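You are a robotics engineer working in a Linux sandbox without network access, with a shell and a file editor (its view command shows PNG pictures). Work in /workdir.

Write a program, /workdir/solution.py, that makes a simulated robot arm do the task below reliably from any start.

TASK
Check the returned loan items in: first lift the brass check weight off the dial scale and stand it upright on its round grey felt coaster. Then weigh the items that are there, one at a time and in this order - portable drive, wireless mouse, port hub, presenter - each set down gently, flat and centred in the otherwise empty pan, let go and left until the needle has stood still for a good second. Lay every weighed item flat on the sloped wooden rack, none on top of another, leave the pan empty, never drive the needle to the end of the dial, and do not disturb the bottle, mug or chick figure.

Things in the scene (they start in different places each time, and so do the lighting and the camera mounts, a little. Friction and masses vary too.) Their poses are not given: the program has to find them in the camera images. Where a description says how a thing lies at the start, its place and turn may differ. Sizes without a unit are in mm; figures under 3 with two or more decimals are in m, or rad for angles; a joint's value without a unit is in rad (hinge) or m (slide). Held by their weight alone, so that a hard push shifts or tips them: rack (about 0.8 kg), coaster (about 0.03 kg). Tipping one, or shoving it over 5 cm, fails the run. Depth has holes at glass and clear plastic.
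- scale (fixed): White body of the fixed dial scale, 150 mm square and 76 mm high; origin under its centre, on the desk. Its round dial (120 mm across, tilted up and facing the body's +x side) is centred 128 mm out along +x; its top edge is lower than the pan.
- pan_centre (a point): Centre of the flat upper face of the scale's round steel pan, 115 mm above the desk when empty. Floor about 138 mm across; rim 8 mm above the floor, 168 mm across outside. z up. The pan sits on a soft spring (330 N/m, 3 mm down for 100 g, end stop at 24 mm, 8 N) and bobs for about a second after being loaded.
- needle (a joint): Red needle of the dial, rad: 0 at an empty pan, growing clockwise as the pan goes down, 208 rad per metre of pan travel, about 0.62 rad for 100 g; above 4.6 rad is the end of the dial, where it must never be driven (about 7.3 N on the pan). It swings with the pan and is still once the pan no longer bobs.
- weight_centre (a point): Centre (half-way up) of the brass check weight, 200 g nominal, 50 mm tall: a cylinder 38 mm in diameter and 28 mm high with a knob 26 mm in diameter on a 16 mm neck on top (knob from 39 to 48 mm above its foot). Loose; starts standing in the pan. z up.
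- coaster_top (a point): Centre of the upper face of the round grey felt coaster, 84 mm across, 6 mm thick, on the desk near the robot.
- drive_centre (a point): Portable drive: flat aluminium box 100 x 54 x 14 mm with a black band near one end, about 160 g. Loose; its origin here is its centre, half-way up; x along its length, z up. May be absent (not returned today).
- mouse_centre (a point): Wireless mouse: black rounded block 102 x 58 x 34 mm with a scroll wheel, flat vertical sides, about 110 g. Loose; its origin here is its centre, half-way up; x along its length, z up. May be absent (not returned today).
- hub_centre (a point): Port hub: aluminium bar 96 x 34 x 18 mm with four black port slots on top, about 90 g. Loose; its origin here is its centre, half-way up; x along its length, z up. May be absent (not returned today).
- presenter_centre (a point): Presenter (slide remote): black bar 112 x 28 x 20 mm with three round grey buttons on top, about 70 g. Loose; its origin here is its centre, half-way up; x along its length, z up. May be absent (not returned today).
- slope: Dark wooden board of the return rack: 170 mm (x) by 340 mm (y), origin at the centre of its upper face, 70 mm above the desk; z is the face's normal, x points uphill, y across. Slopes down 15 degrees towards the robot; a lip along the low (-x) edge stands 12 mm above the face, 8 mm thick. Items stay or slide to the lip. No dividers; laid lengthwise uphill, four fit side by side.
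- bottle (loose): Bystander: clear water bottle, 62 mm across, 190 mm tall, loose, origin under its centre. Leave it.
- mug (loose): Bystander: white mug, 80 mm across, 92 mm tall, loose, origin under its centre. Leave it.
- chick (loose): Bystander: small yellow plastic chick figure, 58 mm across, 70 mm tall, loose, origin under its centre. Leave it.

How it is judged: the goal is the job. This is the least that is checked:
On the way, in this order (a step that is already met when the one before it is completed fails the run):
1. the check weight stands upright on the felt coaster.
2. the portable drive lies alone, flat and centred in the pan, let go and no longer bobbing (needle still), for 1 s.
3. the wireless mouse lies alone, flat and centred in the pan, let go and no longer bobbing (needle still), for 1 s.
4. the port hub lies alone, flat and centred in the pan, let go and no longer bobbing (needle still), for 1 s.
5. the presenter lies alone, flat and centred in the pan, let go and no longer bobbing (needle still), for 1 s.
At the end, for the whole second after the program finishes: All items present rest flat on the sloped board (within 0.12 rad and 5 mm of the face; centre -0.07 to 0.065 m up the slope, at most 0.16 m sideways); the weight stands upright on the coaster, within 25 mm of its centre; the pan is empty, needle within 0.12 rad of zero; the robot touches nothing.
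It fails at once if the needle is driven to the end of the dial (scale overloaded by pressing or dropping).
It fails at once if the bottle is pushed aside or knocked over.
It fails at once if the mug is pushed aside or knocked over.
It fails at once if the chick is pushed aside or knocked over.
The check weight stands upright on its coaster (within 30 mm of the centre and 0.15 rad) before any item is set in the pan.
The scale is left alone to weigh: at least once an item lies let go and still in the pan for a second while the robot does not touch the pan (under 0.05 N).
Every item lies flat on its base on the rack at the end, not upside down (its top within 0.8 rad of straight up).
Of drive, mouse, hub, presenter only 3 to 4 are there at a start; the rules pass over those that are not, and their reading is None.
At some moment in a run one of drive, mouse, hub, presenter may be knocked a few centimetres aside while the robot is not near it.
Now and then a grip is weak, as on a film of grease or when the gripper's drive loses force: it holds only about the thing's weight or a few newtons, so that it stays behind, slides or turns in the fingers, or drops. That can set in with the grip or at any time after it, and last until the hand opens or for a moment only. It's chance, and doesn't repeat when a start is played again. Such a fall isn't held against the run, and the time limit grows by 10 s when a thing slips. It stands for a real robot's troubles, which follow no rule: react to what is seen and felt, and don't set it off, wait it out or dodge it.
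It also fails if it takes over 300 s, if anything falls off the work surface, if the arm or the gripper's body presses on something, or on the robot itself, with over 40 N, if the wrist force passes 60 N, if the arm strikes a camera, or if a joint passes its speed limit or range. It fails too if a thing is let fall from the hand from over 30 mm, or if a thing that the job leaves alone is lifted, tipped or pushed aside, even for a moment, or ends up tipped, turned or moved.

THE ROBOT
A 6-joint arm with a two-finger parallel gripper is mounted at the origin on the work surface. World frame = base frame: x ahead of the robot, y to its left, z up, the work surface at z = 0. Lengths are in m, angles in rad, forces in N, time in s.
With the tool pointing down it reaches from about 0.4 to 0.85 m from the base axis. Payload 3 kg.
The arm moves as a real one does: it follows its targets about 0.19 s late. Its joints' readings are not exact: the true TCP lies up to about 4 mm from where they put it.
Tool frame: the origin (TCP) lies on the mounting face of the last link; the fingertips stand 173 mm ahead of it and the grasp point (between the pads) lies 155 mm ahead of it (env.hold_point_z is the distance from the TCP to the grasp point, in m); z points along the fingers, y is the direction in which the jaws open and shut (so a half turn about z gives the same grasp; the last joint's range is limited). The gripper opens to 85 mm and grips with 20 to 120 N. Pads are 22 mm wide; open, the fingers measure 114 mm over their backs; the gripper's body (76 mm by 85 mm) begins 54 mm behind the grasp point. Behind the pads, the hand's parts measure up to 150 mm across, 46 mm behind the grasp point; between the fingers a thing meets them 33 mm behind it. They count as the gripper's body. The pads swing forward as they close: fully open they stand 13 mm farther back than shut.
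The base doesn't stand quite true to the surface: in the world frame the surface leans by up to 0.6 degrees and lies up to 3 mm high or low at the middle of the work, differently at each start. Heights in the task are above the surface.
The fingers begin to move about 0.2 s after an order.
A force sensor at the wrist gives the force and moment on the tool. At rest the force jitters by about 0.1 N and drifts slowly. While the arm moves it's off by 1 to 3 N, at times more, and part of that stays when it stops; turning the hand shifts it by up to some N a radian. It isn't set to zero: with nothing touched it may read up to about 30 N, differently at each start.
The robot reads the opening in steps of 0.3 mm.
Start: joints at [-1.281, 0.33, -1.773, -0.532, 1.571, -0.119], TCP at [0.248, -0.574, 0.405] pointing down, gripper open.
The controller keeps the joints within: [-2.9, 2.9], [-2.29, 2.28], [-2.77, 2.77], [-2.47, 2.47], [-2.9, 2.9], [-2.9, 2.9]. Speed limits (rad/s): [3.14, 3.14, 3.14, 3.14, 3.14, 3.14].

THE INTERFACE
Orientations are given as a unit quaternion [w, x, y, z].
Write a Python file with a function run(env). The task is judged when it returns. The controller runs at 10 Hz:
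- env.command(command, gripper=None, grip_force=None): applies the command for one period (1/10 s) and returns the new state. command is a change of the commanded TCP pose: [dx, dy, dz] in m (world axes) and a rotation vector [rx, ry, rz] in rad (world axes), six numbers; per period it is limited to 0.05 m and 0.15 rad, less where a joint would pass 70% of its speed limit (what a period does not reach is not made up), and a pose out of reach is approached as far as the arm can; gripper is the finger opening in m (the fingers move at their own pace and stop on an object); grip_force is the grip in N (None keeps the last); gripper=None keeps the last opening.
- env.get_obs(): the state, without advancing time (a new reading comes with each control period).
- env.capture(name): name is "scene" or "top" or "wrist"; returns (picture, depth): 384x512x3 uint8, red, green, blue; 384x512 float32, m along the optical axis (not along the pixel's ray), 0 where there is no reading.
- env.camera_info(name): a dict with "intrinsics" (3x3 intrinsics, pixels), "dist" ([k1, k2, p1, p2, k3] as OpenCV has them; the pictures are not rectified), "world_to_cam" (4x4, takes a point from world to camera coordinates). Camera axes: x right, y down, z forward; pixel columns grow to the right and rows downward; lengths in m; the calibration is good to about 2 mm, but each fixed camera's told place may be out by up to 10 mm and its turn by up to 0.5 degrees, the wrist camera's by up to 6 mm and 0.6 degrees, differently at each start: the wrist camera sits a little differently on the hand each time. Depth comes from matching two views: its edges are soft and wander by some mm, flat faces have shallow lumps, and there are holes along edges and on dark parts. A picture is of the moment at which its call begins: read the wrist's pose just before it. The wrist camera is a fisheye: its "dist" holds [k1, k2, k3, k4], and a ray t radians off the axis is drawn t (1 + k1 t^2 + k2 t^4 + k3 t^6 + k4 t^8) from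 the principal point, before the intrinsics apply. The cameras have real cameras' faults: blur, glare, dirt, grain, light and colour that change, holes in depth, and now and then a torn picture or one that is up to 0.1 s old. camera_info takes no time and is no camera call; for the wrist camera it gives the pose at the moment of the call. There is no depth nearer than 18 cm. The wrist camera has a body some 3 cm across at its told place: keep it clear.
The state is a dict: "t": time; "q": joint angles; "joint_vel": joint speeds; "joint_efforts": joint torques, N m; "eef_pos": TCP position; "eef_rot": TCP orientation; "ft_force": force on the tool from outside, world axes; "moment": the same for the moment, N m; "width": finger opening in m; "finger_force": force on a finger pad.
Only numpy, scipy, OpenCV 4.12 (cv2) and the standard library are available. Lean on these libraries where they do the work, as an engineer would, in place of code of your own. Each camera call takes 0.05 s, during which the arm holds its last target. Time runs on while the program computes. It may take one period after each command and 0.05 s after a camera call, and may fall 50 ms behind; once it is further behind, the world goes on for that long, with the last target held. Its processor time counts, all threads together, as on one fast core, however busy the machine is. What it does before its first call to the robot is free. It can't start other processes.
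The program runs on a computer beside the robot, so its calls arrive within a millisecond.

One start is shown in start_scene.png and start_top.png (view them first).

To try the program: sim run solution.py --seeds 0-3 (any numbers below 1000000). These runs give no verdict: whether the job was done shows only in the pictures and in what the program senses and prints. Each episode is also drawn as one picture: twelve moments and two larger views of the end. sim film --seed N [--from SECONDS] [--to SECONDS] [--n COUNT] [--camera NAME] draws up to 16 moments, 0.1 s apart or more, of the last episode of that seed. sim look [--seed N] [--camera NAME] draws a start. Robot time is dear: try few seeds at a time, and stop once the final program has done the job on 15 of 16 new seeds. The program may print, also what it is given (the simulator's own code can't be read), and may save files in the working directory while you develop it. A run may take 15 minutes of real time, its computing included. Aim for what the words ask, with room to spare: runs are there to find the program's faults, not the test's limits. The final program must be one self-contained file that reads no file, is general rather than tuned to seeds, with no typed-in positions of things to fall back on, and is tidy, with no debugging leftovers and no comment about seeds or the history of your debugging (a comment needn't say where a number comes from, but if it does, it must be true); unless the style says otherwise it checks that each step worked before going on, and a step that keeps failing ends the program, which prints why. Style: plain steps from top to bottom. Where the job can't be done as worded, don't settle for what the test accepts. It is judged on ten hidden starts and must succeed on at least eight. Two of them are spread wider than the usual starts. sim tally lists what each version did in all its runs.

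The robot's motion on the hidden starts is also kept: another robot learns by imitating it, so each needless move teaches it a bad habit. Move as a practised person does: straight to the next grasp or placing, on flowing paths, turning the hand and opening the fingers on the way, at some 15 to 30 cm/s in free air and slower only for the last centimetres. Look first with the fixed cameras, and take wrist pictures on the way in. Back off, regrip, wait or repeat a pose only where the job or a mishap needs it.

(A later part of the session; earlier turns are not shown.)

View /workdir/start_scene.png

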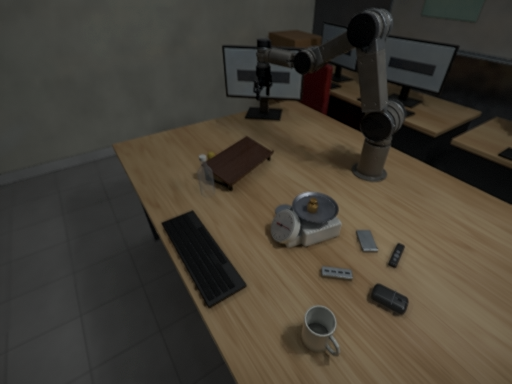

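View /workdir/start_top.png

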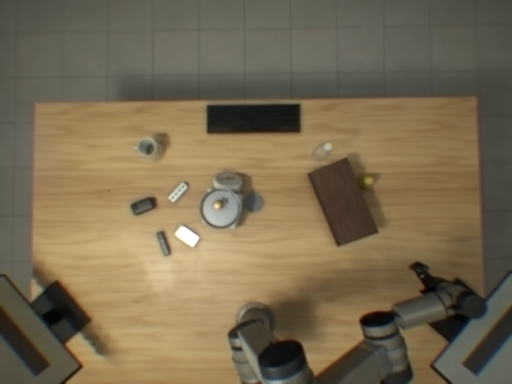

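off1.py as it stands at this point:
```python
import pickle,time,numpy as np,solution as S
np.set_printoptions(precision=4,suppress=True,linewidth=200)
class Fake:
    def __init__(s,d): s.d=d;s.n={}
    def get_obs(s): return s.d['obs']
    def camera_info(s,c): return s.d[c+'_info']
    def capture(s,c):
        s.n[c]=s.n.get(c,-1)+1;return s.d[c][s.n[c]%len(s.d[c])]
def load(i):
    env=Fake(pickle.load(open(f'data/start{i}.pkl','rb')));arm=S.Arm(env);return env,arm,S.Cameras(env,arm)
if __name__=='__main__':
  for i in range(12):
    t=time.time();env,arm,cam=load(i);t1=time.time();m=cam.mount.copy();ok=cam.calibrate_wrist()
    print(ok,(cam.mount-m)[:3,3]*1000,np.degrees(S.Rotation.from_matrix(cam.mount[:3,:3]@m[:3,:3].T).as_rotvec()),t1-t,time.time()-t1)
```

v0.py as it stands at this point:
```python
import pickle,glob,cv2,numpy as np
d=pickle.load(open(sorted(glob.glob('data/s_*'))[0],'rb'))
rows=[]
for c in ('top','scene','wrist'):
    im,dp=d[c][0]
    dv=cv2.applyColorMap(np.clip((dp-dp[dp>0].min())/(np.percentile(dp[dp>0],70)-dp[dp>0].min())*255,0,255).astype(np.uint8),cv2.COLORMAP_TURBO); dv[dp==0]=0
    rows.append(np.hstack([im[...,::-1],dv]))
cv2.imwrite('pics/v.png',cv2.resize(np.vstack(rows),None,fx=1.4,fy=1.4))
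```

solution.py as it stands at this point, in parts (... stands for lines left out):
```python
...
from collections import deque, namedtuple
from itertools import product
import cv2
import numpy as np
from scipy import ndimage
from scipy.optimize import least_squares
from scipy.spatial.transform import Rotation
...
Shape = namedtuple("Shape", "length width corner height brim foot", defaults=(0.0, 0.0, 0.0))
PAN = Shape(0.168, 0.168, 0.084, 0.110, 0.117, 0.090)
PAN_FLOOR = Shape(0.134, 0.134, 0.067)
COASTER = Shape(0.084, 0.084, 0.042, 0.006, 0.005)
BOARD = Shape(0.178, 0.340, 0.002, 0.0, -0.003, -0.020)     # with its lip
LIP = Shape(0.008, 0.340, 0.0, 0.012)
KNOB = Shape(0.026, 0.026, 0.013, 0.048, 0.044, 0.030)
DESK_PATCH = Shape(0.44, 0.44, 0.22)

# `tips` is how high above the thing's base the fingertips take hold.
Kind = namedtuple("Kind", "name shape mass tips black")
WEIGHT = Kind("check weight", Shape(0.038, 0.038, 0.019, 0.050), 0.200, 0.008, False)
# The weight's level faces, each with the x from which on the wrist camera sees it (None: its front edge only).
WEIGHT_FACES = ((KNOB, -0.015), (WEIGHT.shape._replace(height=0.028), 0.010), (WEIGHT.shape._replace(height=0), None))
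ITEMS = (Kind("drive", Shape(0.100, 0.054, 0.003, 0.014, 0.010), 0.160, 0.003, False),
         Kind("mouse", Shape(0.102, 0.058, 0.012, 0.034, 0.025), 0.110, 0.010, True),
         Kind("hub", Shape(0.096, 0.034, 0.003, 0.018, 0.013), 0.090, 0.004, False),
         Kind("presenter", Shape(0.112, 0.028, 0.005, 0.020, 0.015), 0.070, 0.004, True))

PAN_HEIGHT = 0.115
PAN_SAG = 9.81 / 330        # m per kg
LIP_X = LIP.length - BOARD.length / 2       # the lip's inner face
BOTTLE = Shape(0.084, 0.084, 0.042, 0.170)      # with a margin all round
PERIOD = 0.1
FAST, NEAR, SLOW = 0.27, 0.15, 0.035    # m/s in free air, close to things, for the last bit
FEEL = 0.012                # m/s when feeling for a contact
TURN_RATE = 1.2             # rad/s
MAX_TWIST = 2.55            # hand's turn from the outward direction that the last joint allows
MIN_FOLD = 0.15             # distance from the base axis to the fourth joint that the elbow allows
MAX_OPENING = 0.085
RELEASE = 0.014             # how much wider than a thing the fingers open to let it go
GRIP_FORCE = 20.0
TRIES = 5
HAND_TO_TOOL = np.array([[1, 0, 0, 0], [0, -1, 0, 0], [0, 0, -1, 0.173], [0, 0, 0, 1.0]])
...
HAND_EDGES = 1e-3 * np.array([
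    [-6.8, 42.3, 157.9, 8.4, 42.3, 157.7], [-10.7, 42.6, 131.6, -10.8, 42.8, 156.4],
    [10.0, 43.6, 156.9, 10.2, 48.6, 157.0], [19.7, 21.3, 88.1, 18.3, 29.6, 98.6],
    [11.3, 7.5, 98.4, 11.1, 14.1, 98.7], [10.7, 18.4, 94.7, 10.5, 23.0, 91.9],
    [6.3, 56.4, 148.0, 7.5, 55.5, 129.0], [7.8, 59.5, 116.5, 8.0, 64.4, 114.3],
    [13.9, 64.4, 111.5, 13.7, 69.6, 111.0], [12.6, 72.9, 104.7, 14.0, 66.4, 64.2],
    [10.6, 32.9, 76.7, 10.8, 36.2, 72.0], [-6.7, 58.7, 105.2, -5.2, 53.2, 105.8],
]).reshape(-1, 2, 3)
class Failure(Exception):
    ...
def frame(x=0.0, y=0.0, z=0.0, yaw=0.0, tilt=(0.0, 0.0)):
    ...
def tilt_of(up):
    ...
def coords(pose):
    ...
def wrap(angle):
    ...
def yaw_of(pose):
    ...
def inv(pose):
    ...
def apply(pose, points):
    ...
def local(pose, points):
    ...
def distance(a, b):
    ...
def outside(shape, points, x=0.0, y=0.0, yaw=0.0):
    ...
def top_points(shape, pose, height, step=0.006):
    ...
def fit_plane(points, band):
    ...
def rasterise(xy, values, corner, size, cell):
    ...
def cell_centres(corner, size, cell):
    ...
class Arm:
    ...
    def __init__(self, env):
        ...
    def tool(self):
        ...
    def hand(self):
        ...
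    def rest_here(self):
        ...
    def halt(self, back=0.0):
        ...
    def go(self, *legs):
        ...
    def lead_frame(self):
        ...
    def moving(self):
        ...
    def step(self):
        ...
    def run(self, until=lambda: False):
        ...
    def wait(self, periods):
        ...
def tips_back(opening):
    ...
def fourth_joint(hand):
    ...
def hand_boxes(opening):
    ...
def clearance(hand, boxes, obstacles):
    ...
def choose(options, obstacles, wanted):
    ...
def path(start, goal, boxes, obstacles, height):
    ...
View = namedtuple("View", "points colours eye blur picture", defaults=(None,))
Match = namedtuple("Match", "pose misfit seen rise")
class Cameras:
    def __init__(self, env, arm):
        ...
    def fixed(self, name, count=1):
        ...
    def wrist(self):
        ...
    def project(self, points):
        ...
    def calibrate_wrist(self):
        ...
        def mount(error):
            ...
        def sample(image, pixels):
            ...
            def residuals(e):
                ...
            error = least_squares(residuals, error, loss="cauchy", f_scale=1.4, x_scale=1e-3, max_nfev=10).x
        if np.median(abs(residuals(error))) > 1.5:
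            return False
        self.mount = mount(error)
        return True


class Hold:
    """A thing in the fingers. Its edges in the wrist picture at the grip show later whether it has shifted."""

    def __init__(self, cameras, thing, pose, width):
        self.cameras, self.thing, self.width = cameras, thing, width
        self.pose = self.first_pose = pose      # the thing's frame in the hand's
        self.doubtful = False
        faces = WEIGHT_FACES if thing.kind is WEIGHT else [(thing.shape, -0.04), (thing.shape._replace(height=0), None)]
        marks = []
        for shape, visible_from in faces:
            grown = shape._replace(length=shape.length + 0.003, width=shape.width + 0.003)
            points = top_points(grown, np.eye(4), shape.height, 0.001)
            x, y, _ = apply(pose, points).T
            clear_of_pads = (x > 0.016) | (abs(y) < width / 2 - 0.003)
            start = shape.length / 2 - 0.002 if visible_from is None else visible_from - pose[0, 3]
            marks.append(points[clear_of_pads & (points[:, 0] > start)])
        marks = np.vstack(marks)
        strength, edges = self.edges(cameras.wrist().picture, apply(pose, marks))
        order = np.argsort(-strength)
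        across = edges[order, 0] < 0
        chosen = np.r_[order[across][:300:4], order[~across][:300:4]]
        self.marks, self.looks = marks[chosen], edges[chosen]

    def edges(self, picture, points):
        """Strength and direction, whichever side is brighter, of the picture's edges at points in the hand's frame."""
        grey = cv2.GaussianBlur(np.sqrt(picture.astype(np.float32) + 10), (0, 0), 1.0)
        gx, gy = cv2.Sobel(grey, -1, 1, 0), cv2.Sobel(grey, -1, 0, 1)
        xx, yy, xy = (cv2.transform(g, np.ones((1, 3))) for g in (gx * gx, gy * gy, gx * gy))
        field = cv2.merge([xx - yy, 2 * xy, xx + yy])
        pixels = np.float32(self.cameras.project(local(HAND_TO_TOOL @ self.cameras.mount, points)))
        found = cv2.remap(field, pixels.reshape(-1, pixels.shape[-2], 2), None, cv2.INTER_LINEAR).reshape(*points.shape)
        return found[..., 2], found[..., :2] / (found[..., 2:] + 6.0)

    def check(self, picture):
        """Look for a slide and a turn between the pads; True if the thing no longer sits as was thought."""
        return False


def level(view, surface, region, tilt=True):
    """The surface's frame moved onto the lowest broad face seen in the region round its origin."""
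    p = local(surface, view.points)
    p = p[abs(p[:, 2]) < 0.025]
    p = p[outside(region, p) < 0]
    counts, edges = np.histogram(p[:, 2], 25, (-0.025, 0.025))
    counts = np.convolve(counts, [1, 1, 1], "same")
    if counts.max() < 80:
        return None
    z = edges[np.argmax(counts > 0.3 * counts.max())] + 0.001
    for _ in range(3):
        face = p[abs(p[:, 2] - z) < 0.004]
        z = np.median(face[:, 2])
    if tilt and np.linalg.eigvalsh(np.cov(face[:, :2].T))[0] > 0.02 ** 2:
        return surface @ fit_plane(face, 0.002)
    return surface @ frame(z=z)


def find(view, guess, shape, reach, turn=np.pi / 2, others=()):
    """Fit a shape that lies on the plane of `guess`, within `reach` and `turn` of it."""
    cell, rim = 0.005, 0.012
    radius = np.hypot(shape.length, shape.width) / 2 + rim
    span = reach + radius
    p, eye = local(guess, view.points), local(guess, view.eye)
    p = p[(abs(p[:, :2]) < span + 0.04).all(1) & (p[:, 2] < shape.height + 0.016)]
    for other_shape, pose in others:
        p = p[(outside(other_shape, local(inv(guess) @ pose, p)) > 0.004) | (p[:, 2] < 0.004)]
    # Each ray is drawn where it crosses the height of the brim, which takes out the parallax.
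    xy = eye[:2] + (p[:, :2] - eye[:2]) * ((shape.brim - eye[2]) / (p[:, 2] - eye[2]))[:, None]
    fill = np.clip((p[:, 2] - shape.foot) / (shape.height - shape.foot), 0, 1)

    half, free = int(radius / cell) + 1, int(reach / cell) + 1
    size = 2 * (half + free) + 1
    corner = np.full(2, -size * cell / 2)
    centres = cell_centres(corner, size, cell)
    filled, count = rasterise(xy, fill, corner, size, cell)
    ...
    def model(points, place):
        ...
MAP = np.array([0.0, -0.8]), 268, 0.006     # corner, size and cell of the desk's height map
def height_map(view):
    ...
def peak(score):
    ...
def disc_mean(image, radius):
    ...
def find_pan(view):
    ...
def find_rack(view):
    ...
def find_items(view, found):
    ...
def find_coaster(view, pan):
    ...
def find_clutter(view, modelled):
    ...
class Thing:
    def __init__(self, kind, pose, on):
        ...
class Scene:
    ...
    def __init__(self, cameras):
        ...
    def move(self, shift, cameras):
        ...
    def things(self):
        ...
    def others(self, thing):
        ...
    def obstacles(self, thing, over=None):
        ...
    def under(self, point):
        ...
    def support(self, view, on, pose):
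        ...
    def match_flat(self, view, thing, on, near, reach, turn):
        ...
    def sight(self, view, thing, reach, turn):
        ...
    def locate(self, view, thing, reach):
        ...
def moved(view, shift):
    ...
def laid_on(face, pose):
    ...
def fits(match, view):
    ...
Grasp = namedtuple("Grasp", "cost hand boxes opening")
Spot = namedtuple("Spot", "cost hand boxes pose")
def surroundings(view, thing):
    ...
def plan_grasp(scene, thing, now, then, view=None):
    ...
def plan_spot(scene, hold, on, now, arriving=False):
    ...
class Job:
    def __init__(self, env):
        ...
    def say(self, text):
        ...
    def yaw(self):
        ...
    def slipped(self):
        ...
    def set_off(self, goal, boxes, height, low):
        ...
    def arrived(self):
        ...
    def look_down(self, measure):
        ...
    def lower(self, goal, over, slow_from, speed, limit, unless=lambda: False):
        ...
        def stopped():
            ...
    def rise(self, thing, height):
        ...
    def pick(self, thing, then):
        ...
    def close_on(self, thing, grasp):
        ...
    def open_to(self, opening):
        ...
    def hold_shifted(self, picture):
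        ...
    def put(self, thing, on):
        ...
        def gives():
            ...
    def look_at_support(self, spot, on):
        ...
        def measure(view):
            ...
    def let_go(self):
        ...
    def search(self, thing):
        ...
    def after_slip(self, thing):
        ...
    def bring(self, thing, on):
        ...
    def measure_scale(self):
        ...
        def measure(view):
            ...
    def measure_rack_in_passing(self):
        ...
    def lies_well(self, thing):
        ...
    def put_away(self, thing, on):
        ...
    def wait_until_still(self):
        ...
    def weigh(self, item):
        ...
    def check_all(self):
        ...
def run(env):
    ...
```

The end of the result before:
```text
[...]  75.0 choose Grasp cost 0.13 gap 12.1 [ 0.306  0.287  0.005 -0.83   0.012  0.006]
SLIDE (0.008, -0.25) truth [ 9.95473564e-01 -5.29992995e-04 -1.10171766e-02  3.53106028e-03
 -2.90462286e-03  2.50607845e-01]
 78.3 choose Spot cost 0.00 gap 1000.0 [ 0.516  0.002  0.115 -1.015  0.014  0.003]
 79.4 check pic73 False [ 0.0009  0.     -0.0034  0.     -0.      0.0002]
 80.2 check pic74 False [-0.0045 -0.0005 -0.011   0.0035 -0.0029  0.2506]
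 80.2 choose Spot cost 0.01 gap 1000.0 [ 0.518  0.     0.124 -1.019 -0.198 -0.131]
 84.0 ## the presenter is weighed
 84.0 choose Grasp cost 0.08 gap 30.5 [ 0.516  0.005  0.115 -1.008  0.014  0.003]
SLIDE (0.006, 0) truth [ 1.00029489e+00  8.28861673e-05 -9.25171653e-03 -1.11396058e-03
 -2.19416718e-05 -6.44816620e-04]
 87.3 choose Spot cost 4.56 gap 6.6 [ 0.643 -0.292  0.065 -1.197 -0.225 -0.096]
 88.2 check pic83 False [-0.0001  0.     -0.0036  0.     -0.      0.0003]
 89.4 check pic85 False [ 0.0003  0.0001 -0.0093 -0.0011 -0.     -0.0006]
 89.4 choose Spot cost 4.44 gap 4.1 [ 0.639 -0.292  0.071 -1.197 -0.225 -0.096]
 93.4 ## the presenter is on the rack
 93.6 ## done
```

```bash
cd /workdir; python3 - <<'E'
s=open('solution.py').read()
i=s.index("class Hold:");j=s.index("def level(view")
s=s[:i]+'''class Hold:
    """A thing in the fingers. Its edges in the wrist picture at the grip show later whether it has shifted."""

    def __init__(self, cameras, thing, pose, width):
        self.cameras, self.thing, self.width = cameras, thing, width
        self.pose = self.first_pose = pose      # the thing's frame in the hand's
        self.shift = np.zeros(3)                # forward, down and turn about the jaws' axis since the grip
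        self.doubtful = False
        self.pivot = np.array([0, 0, tips_back(width) + 0.004])
        faces = WEIGHT_FACES if thing.kind is WEIGHT else [(thing.shape, -0.04), (thing.shape._replace(height=0), None)]
        marks = []
        for shape, seen_from in faces:
            grown = shape._replace(length=shape.length + 0.003, width=shape.width + 0.003)
            points = top_points(grown, np.eye(4), shape.height, 0.0008)
            x, y, _ = apply(pose, points).T
            clear_of_pads = (x > 0.016) | (abs(y) < width / 2 - 0.004)
            in_sight = points[:, 0] > shape.length / 2 - 0.002 if seen_from is None else x > seen_from
            marks.append(apply(pose, points[clear_of_pads & in_sight]))
        marks = np.vstack(marks)
        field = edge_field(cameras.wrist().picture)
        edges = self.read(field, marks[None])[0]
        order = np.argsort(-edges[:, 2])
        across = edges[order, 0] < 0
        chosen = np.r_[order[across][:320:5], order[~across][:320:5]]
        self.marks, self.edges = marks[chosen], edges[chosen, :2]

    def read(self, field, points):
        """The field's values at points in the hand's frame."""
        pixels = self.cameras.project(np.float32(local(HAND_TO_TOOL @ self.cameras.mount, points)))
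        return cv2.remap(field, pixels, None, cv2.INTER_LINEAR)

    def agreement(self, field, shifts):
        """For each shift, how well the edges seen at the grip agree with those in the field."""
        forward, down, turn = shifts.T[..., None]
        x, y, z = (self.marks - self.pivot).T
        points = np.stack([x * np.cos(turn) + z * np.sin(turn) + forward, y + 0 * turn,
                           z * np.cos(turn) - x * np.sin(turn) - down], -1) + self.pivot
        return (self.read(field, points)[..., :2] * self.edges).sum((1, 2)) / (self.edges ** 2).sum()

    def check(self, picture):
        """Look for a slide and a turn between the pads; True if the thing no longer sits as was thought."""
        field = edge_field(picture)
        fine = np.array(list(product(np.linspace(-0.0015, 0.0015, 5), np.linspace(-0.003, 0.003, 5),
                                     np.linspace(-0.06, 0.06, 5))))
        as_was = self.agreement(field, self.shift + fine / 3).max()
        deepest = self.thing.shape.height - self.thing.kind.tips
        coarse = np.array(list(product(np.arange(-0.008, 0.009, 0.002), np.arange(0, deepest, 0.004),
                                       np.arange(-0.6, 0.61, 0.1))))
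        scores = self.agreement(cv2.GaussianBlur(field, (0, 0), 1.2), coarse)
        shifts = (coarse[np.argsort(-scores)[:4], None] + fine).reshape(-1, 3)
        scores = self.agreement(field, shifts)
        self.debug = as_was, scores.max(), shifts[scores.argmax()]
        if scores.max() < max(1.15 * as_was + 0.03, 0.35):
            return False
        self.shift = forward, down, turn = shifts[scores.argmax()]
        self.pose = frame(*self.pivot + [forward, 0, -down], tilt=(0, turn)) @ frame(*-self.pivot) @ self.first_pose
        return True


def edge_field(picture):
    """For each pixel the direction of its edge as a doubled angle, so either side may be bright, and its strength."""
    roots = cv2.GaussianBlur(cv2.sqrt(np.float32(picture) + 10), (0, 0), 0.8)
    gx, gy = cv2.Sobel(roots, -1, 1, 0), cv2.Sobel(roots, -1, 0, 1)
    xx, yy, xy = (cv2.transform(g, np.ones((1, 3))) for g in (gx * gx, gy * gy, gx * gy))
    return cv2.merge([(xx - yy) / (xx + yy + 8), 2 * xy / (xx + yy + 8), xx + yy])


'''+s[j:]
open('solution.py','w').write(s)
E
cat > off5.py <<'E'
from off1 import *
import sys,cv2
env,arm,cam=load(0);ims=[]
for r in sys.argv[1:]:
  pic=lambda i:pickle.load(open(f'data/r{r}/{i}.pkl','rb'))[3]
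  for name,pose,width,ref,i,truth,mount in pickle.load(open(f'data/r{r}/holds.pkl','rb')):
    cam.mount=mount;env.d['wrist']=[pic(ref)];k=[k for k in (S.WEIGHT,)+S.ITEMS if k.name==name][0]
    t=time.process_time();h=S.Hold(cam,S.Thing(k,None,''),pose,width);t1=time.process_time();p=pic(i)[0];res=h.check(p);t2=time.process_time()
    tr=pose if isinstance(truth,tuple) else truth
    f=lambda P:np.r_[(P-pose)[[0,2],3]*1000,(P-pose)[0,2]]
    print(r,i,'%-12s'%name,res,'was %.2f best %.2f'%h.debug[:2],'est',np.round(f(h.pose),2),'true',np.round(f(tr),2),'t %.3f %.3f'%(t1-t,t2-t1))
    a=pic(ref)[0].copy();b=p.copy()
    for im,P in((a,h.marks),(b,S.apply(h.pose@S.inv(pose),h.marks))):
        for u in cam.project(S.local(S.HAND_TO_TOOL@mount,P)): im[int(round(u[1])),int(round(u[0]))]=(0,255,0)
    ims.append(cv2.resize(np.hstack([a[150:310,190:330],b[150:310,190:330]])[...,::-1],None,fx=1.7,fy=1.7))
ims=ims[:20]
while len(ims)%4: ims.append(0*ims[0])
cv2.imwrite('pics/v.png',np.vstack([np.hstack(ims[i:i+4]) for i in range(0,len(ims),4)]))
E
OMP_NUM_THREADS=1 OPENBLAS_NUM_THREADS=1 python3 off5.py 5
```

View /workdir/pics/v.png

```text
5 13 check weight True was 0.05 best 0.37 est [ 3.13  3.06 -0.51] true [  0.37 -11.76  -0.  ] t 0.017 0.037
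5 19 drive        True was 0.66 best 0.84 est [ 2.68  1.56 -0.16] true [ 2.71 -3.8  -0.2 ] t 0.016 0.030
5 20 drive        True was 0.52 best 0.70 est [ 3.26  3.07 -0.17] true [ 2.71 -3.8  -0.2 ] t 0.016 0.030
5 29 drive        False was 0.84 best 0.84 est [0. 0. 0.] true [0. 0. 0.] t 0.016 0.028
5 31 drive        False was 0.78 best 0.78 est [0. 0. 0.] true [0. 0. 0.] t 0.019 0.025
5 37 mouse        True was 0.31 best 0.66 est [-11.97  -0.54   0.54] true [ -7.85 -11.15   0.3 ] t 0.017 0.035
5 38 mouse        True was 0.40 best 0.67 est [-10.99  -0.81   0.51] true [ -7.85 -11.15   0.3 ] t 0.018 0.028
5 47 mouse        False was 0.79 best 0.84 est [0. 0. 0.] true [ 0.08 -5.62 -0.  ] t 0.013 0.027
5 49 mouse        False was 0.80 best 0.83 est [0. 0. 0.] true [ 0.08 -5.62 -0.  ] t 0.013 0.025
5 55 hub          True was 0.45 best 0.93 est [ 4.62 -3.87 -0.17] true [ 2.49 -6.9  -0.15] t 0.011 0.023
5 56 hub          True was 0.41 best 0.93 est [ 2.55 -6.42 -0.13] true [ 2.49 -6.9  -0.15] t 0.011 0.023
5 65 hub          False was 0.96 best 0.96 est [0. 0. 0.] true [0. 0. 0.] t 0.058 0.026
5 67 hub          False was 0.96 best 0.96 est [0. 0. 0.] true [0. 0. 0.] t 0.038 0.024
5 73 presenter    True was 0.51 best 0.82 est [ -4.8  -13.55   0.1 ] true [-5.39 -7.65  0.25] t 0.011 0.024
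5 74 presenter    True was 0.55 best 0.82 est [ -4.05 -12.05   0.1 ] true [-5.39 -7.65  0.25] t 0.054 0.025
5 83 presenter    True was 0.81 best 0.99 est [ 1.25 -4.    0.  ] true [ 0.39 -5.69 -0.  ] t 0.016 0.024
5 85 presenter    True was 0.77 best 0.96 est [ 0.75 -5.    0.  ] true [ 0.39 -5.69 -0.  ] t 0.011 0.023
```

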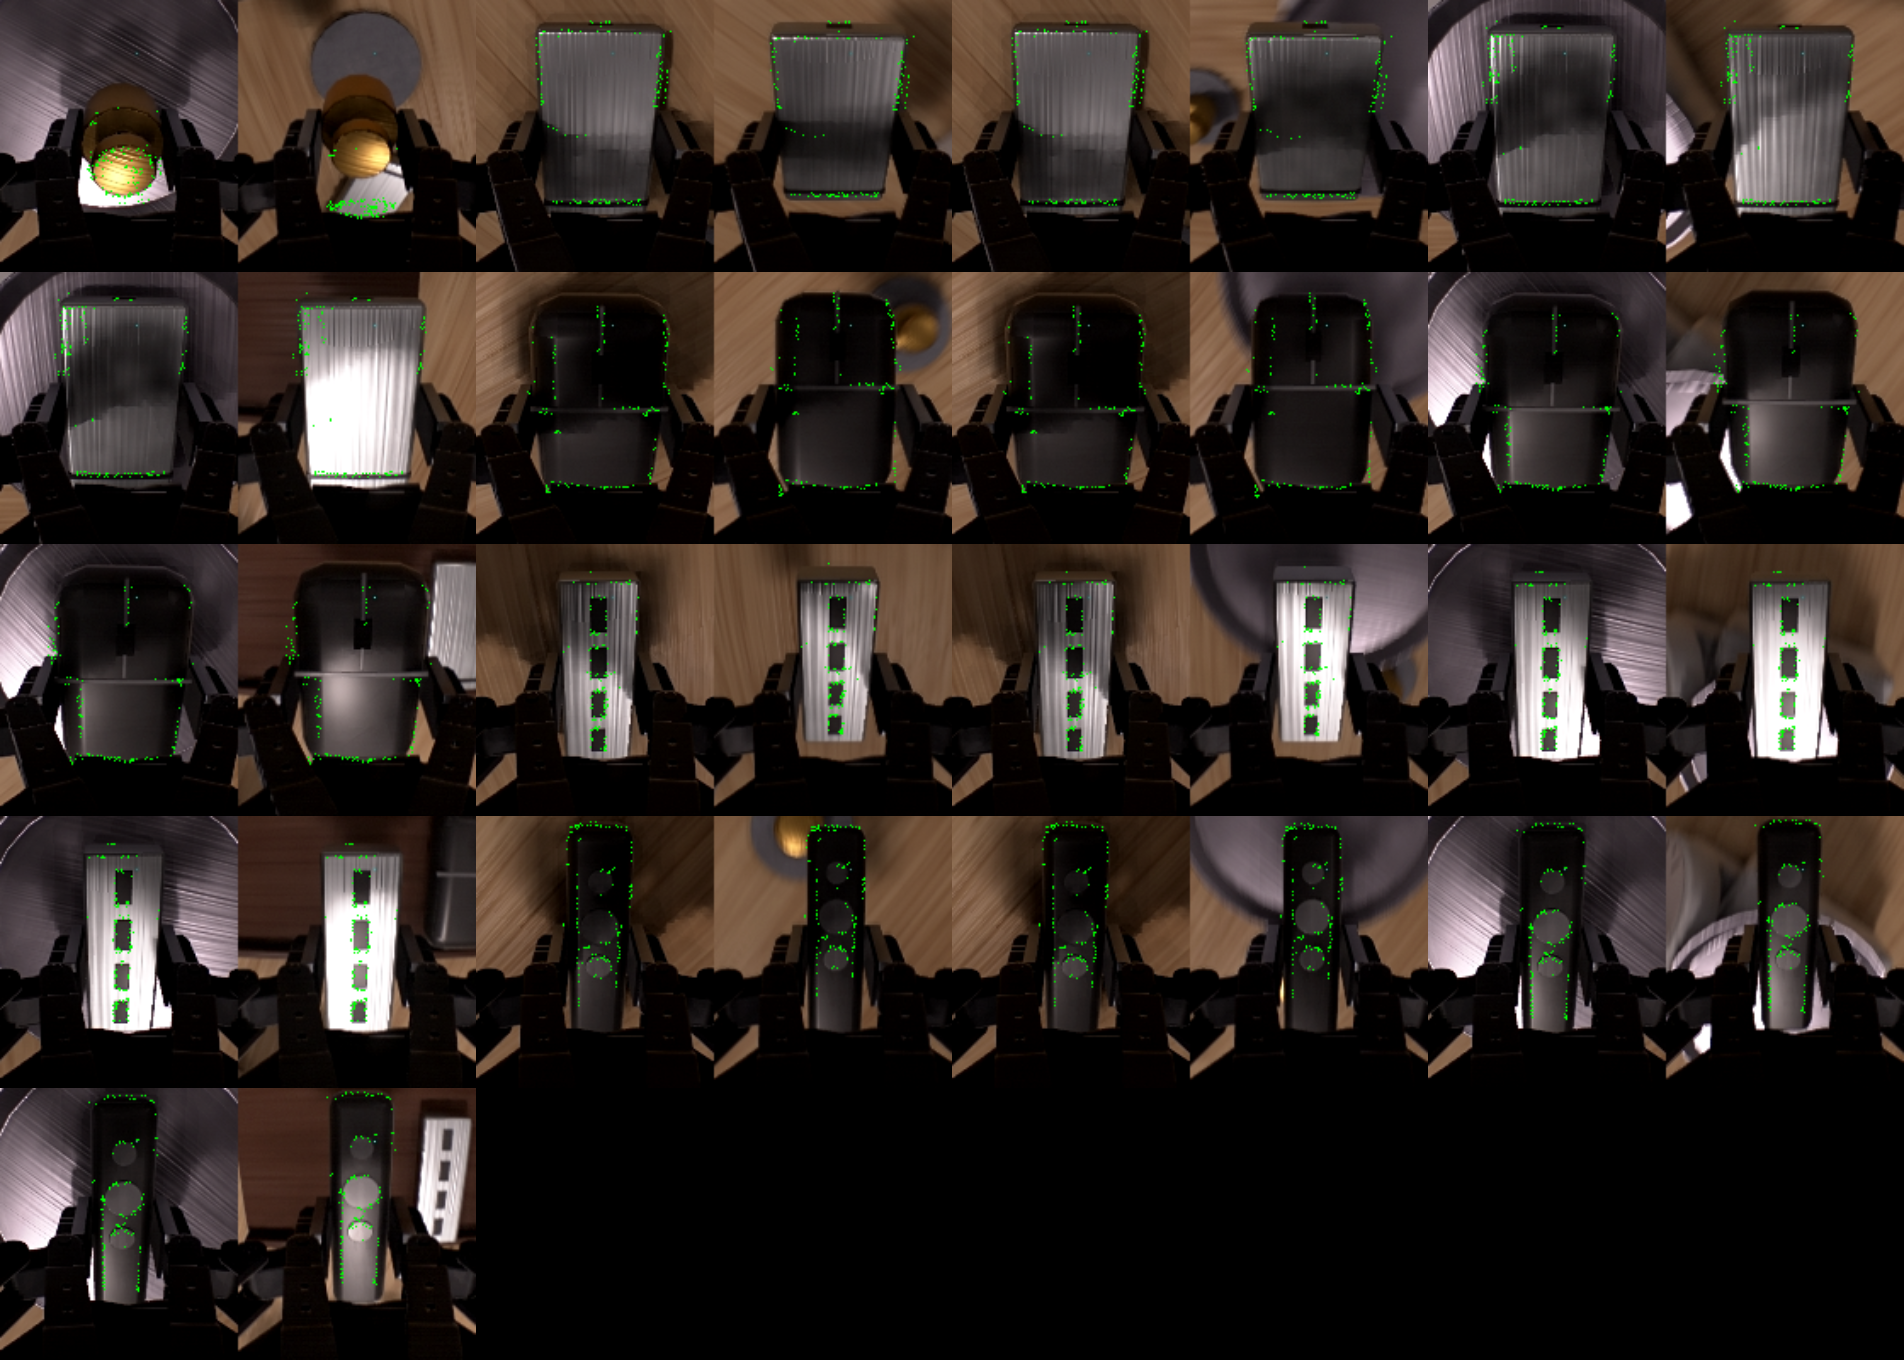

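```bash
cd /workdir; python3 - <<'E'
s=open('solution.py').read()
def rep(a,b):
    global s
    assert s.count(a)>=1,a
    s=s.replace(a,b)
i=s.index("        faces = WEIGHT_FACES");j=s.index("        field = edge_field(cameras")
s=s[:i]+'''        marks = []
        for shape, from_x in WEIGHT_RIMS if thing.kind is WEIGHT else [(thing.shape, -1)]:
            grown = shape._replace(length=shape.length + 0.003, width=shape.width + 0.003)
            points = top_points(grown, np.eye(4), shape.height, 0.0008)
            if thing.kind is WEIGHT:
                points = points[(outside(shape, points) > -0.002) & (points[:, 0] > from_x)]
            marks.append(apply(pose, points))
        marks = np.vstack(marks)
        marks = marks[self.in_sight(marks, 0.002)]
'''+s[j:]
rep('''    def read(self, field, points):''','''    def in_sight(self, points, margin=0.0):
        """Whether the camera sees points in the hand's frame clear of the palm, the knuckles and the pads."""
        eye = (HAND_TO_TOOL @ self.cameras.mount)[:3, 3]
        x, y, z = np.moveaxis(points, -1, 0)
        _, cross_y, cross_z = np.moveaxis(points + (eye - points) * ((0.019 - x) / (eye[0] - x))[..., None], -1, 0)
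        gap = np.interp(cross_z - tips_back(self.width), [0.040, 0.070], [self.width / 2, self.width / 4 + 0.003])
        return (x > 0.019) | ((cross_z < 0.079 - margin) & (abs(cross_y) < gap - 0.001 - margin))

    def read(self, field, points):''')
rep('''        return (self.read(field, points)[..., :2] * self.edges).sum((1, 2)) / (self.edges ** 2).sum()''','''        agree = (self.read(field, points)[..., :2] * self.edges).sum(2) * self.in_sight(points)
        return agree.sum(1) / (self.edges ** 2).sum() - 0.15 * abs(turn[:, 0]) - 10 * abs(forward[:, 0])''')
rep("np.arange(-0.008, 0.009, 0.002), np.arange(0, deepest, 0.004)","np.arange(-0.003, 0.004, 0.0015), np.arange(0, deepest, 0.003)")
rep("np.linspace(-0.0015, 0.0015, 5), np.linspace(-0.003, 0.003, 5)","np.linspace(-0.001, 0.001, 5), np.linspace(-0.002, 0.002, 5)")
rep('''# The weight's level faces, each with the x from which on the wrist camera sees it (None: its front edge only).
WEIGHT_FACES = ((KNOB, -0.015), (WEIGHT.shape._replace(height=0.028), 0.010), (WEIGHT.shape._replace(height=0), None))''','''# The weight's rims, each with the x from which on the wrist camera sees it.
WEIGHT_RIMS = ((KNOB, -1), (KNOB._replace(height=0.039), 0.006),
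               (WEIGHT.shape._replace(height=0.028), 0.008), (WEIGHT.shape._replace(height=0), 0.008))''')
open('solution.py','w').write(s)
E
OMP_NUM_THREADS=1 OPENBLAS_NUM_THREADS=1 python3 off5.py 5
```

View /workdir/pics/v.png

```text
5 13 check weight True was 0.22 best 0.56 est [  0. -12.   0.] true [  0.37 -11.76  -0.  ] t 0.120 0.053
5 19 drive        True was 0.55 best 0.71 est [ 3.97  0.1  -0.2 ] true [ 2.71 -3.8  -0.2 ] t 0.017 0.039
5 20 drive        True was 0.35 best 0.51 est [ 3.76  2.07 -0.17] true [ 2.71 -3.8  -0.2 ] t 0.015 0.030
5 29 drive        False was 0.69 best 0.71 est [0. 0. 0.] true [0. 0. 0.] t 0.015 0.032
5 31 drive        False was 0.77 best 0.77 est [0. 0. 0.] true [0. 0. 0.] t 0.016 0.032
5 37 mouse        True was 0.17 best 0.43 est [  0.82 -22.95  -0.06] true [ -7.85 -11.15   0.3 ] t 0.016 0.038
5 38 mouse        True was 0.19 best 0.51 est [ -5.14 -11.73   0.23] true [ -7.85 -11.15   0.3 ] t 0.016 0.038
5 47 mouse        True was 0.57 best 0.91 est [ 0.5 -5.   0. ] true [ 0.08 -5.62 -0.  ] t 0.021 0.038
5 49 mouse        True was 0.62 best 0.84 est [ 0.5 -5.   0. ] true [ 0.08 -5.62 -0.  ] t 0.015 0.144
5 55 hub          True was 0.57 best 0.90 est [ 0.81 -8.95 -0.1 ] true [ 2.49 -6.9  -0.15] t 0.016 0.034
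5 56 hub          True was 0.57 best 0.90 est [ 0.31 -9.95 -0.1 ] true [ 2.49 -6.9  -0.15] t 0.011 0.028
5 65 hub          False was 0.98 best 0.98 est [0. 0. 0.] true [0. 0. 0.] t 0.011 0.034
5 67 hub          False was 0.95 best 0.95 est [0. 0. 0.] true [0. 0. 0.] t 0.013 0.030
5 73 presenter    True was 0.45 best 0.71 est [-6.07 -8.96  0.26] true [-5.39 -7.65  0.25] t 0.026 0.031
5 74 presenter    True was 0.46 best 0.77 est [-6.07 -8.96  0.26] true [-5.39 -7.65  0.25] t 0.040 0.030
5 83 presenter    True was 0.75 best 0.92 est [-0.33 -4.99  0.04] true [ 0.39 -5.69 -0.  ] t 0.011 0.030
5 85 presenter    True was 0.69 best 0.88 est [-0.33 -4.99  0.04] true [ 0.39 -5.69 -0.  ] t 0.011 0.030
```

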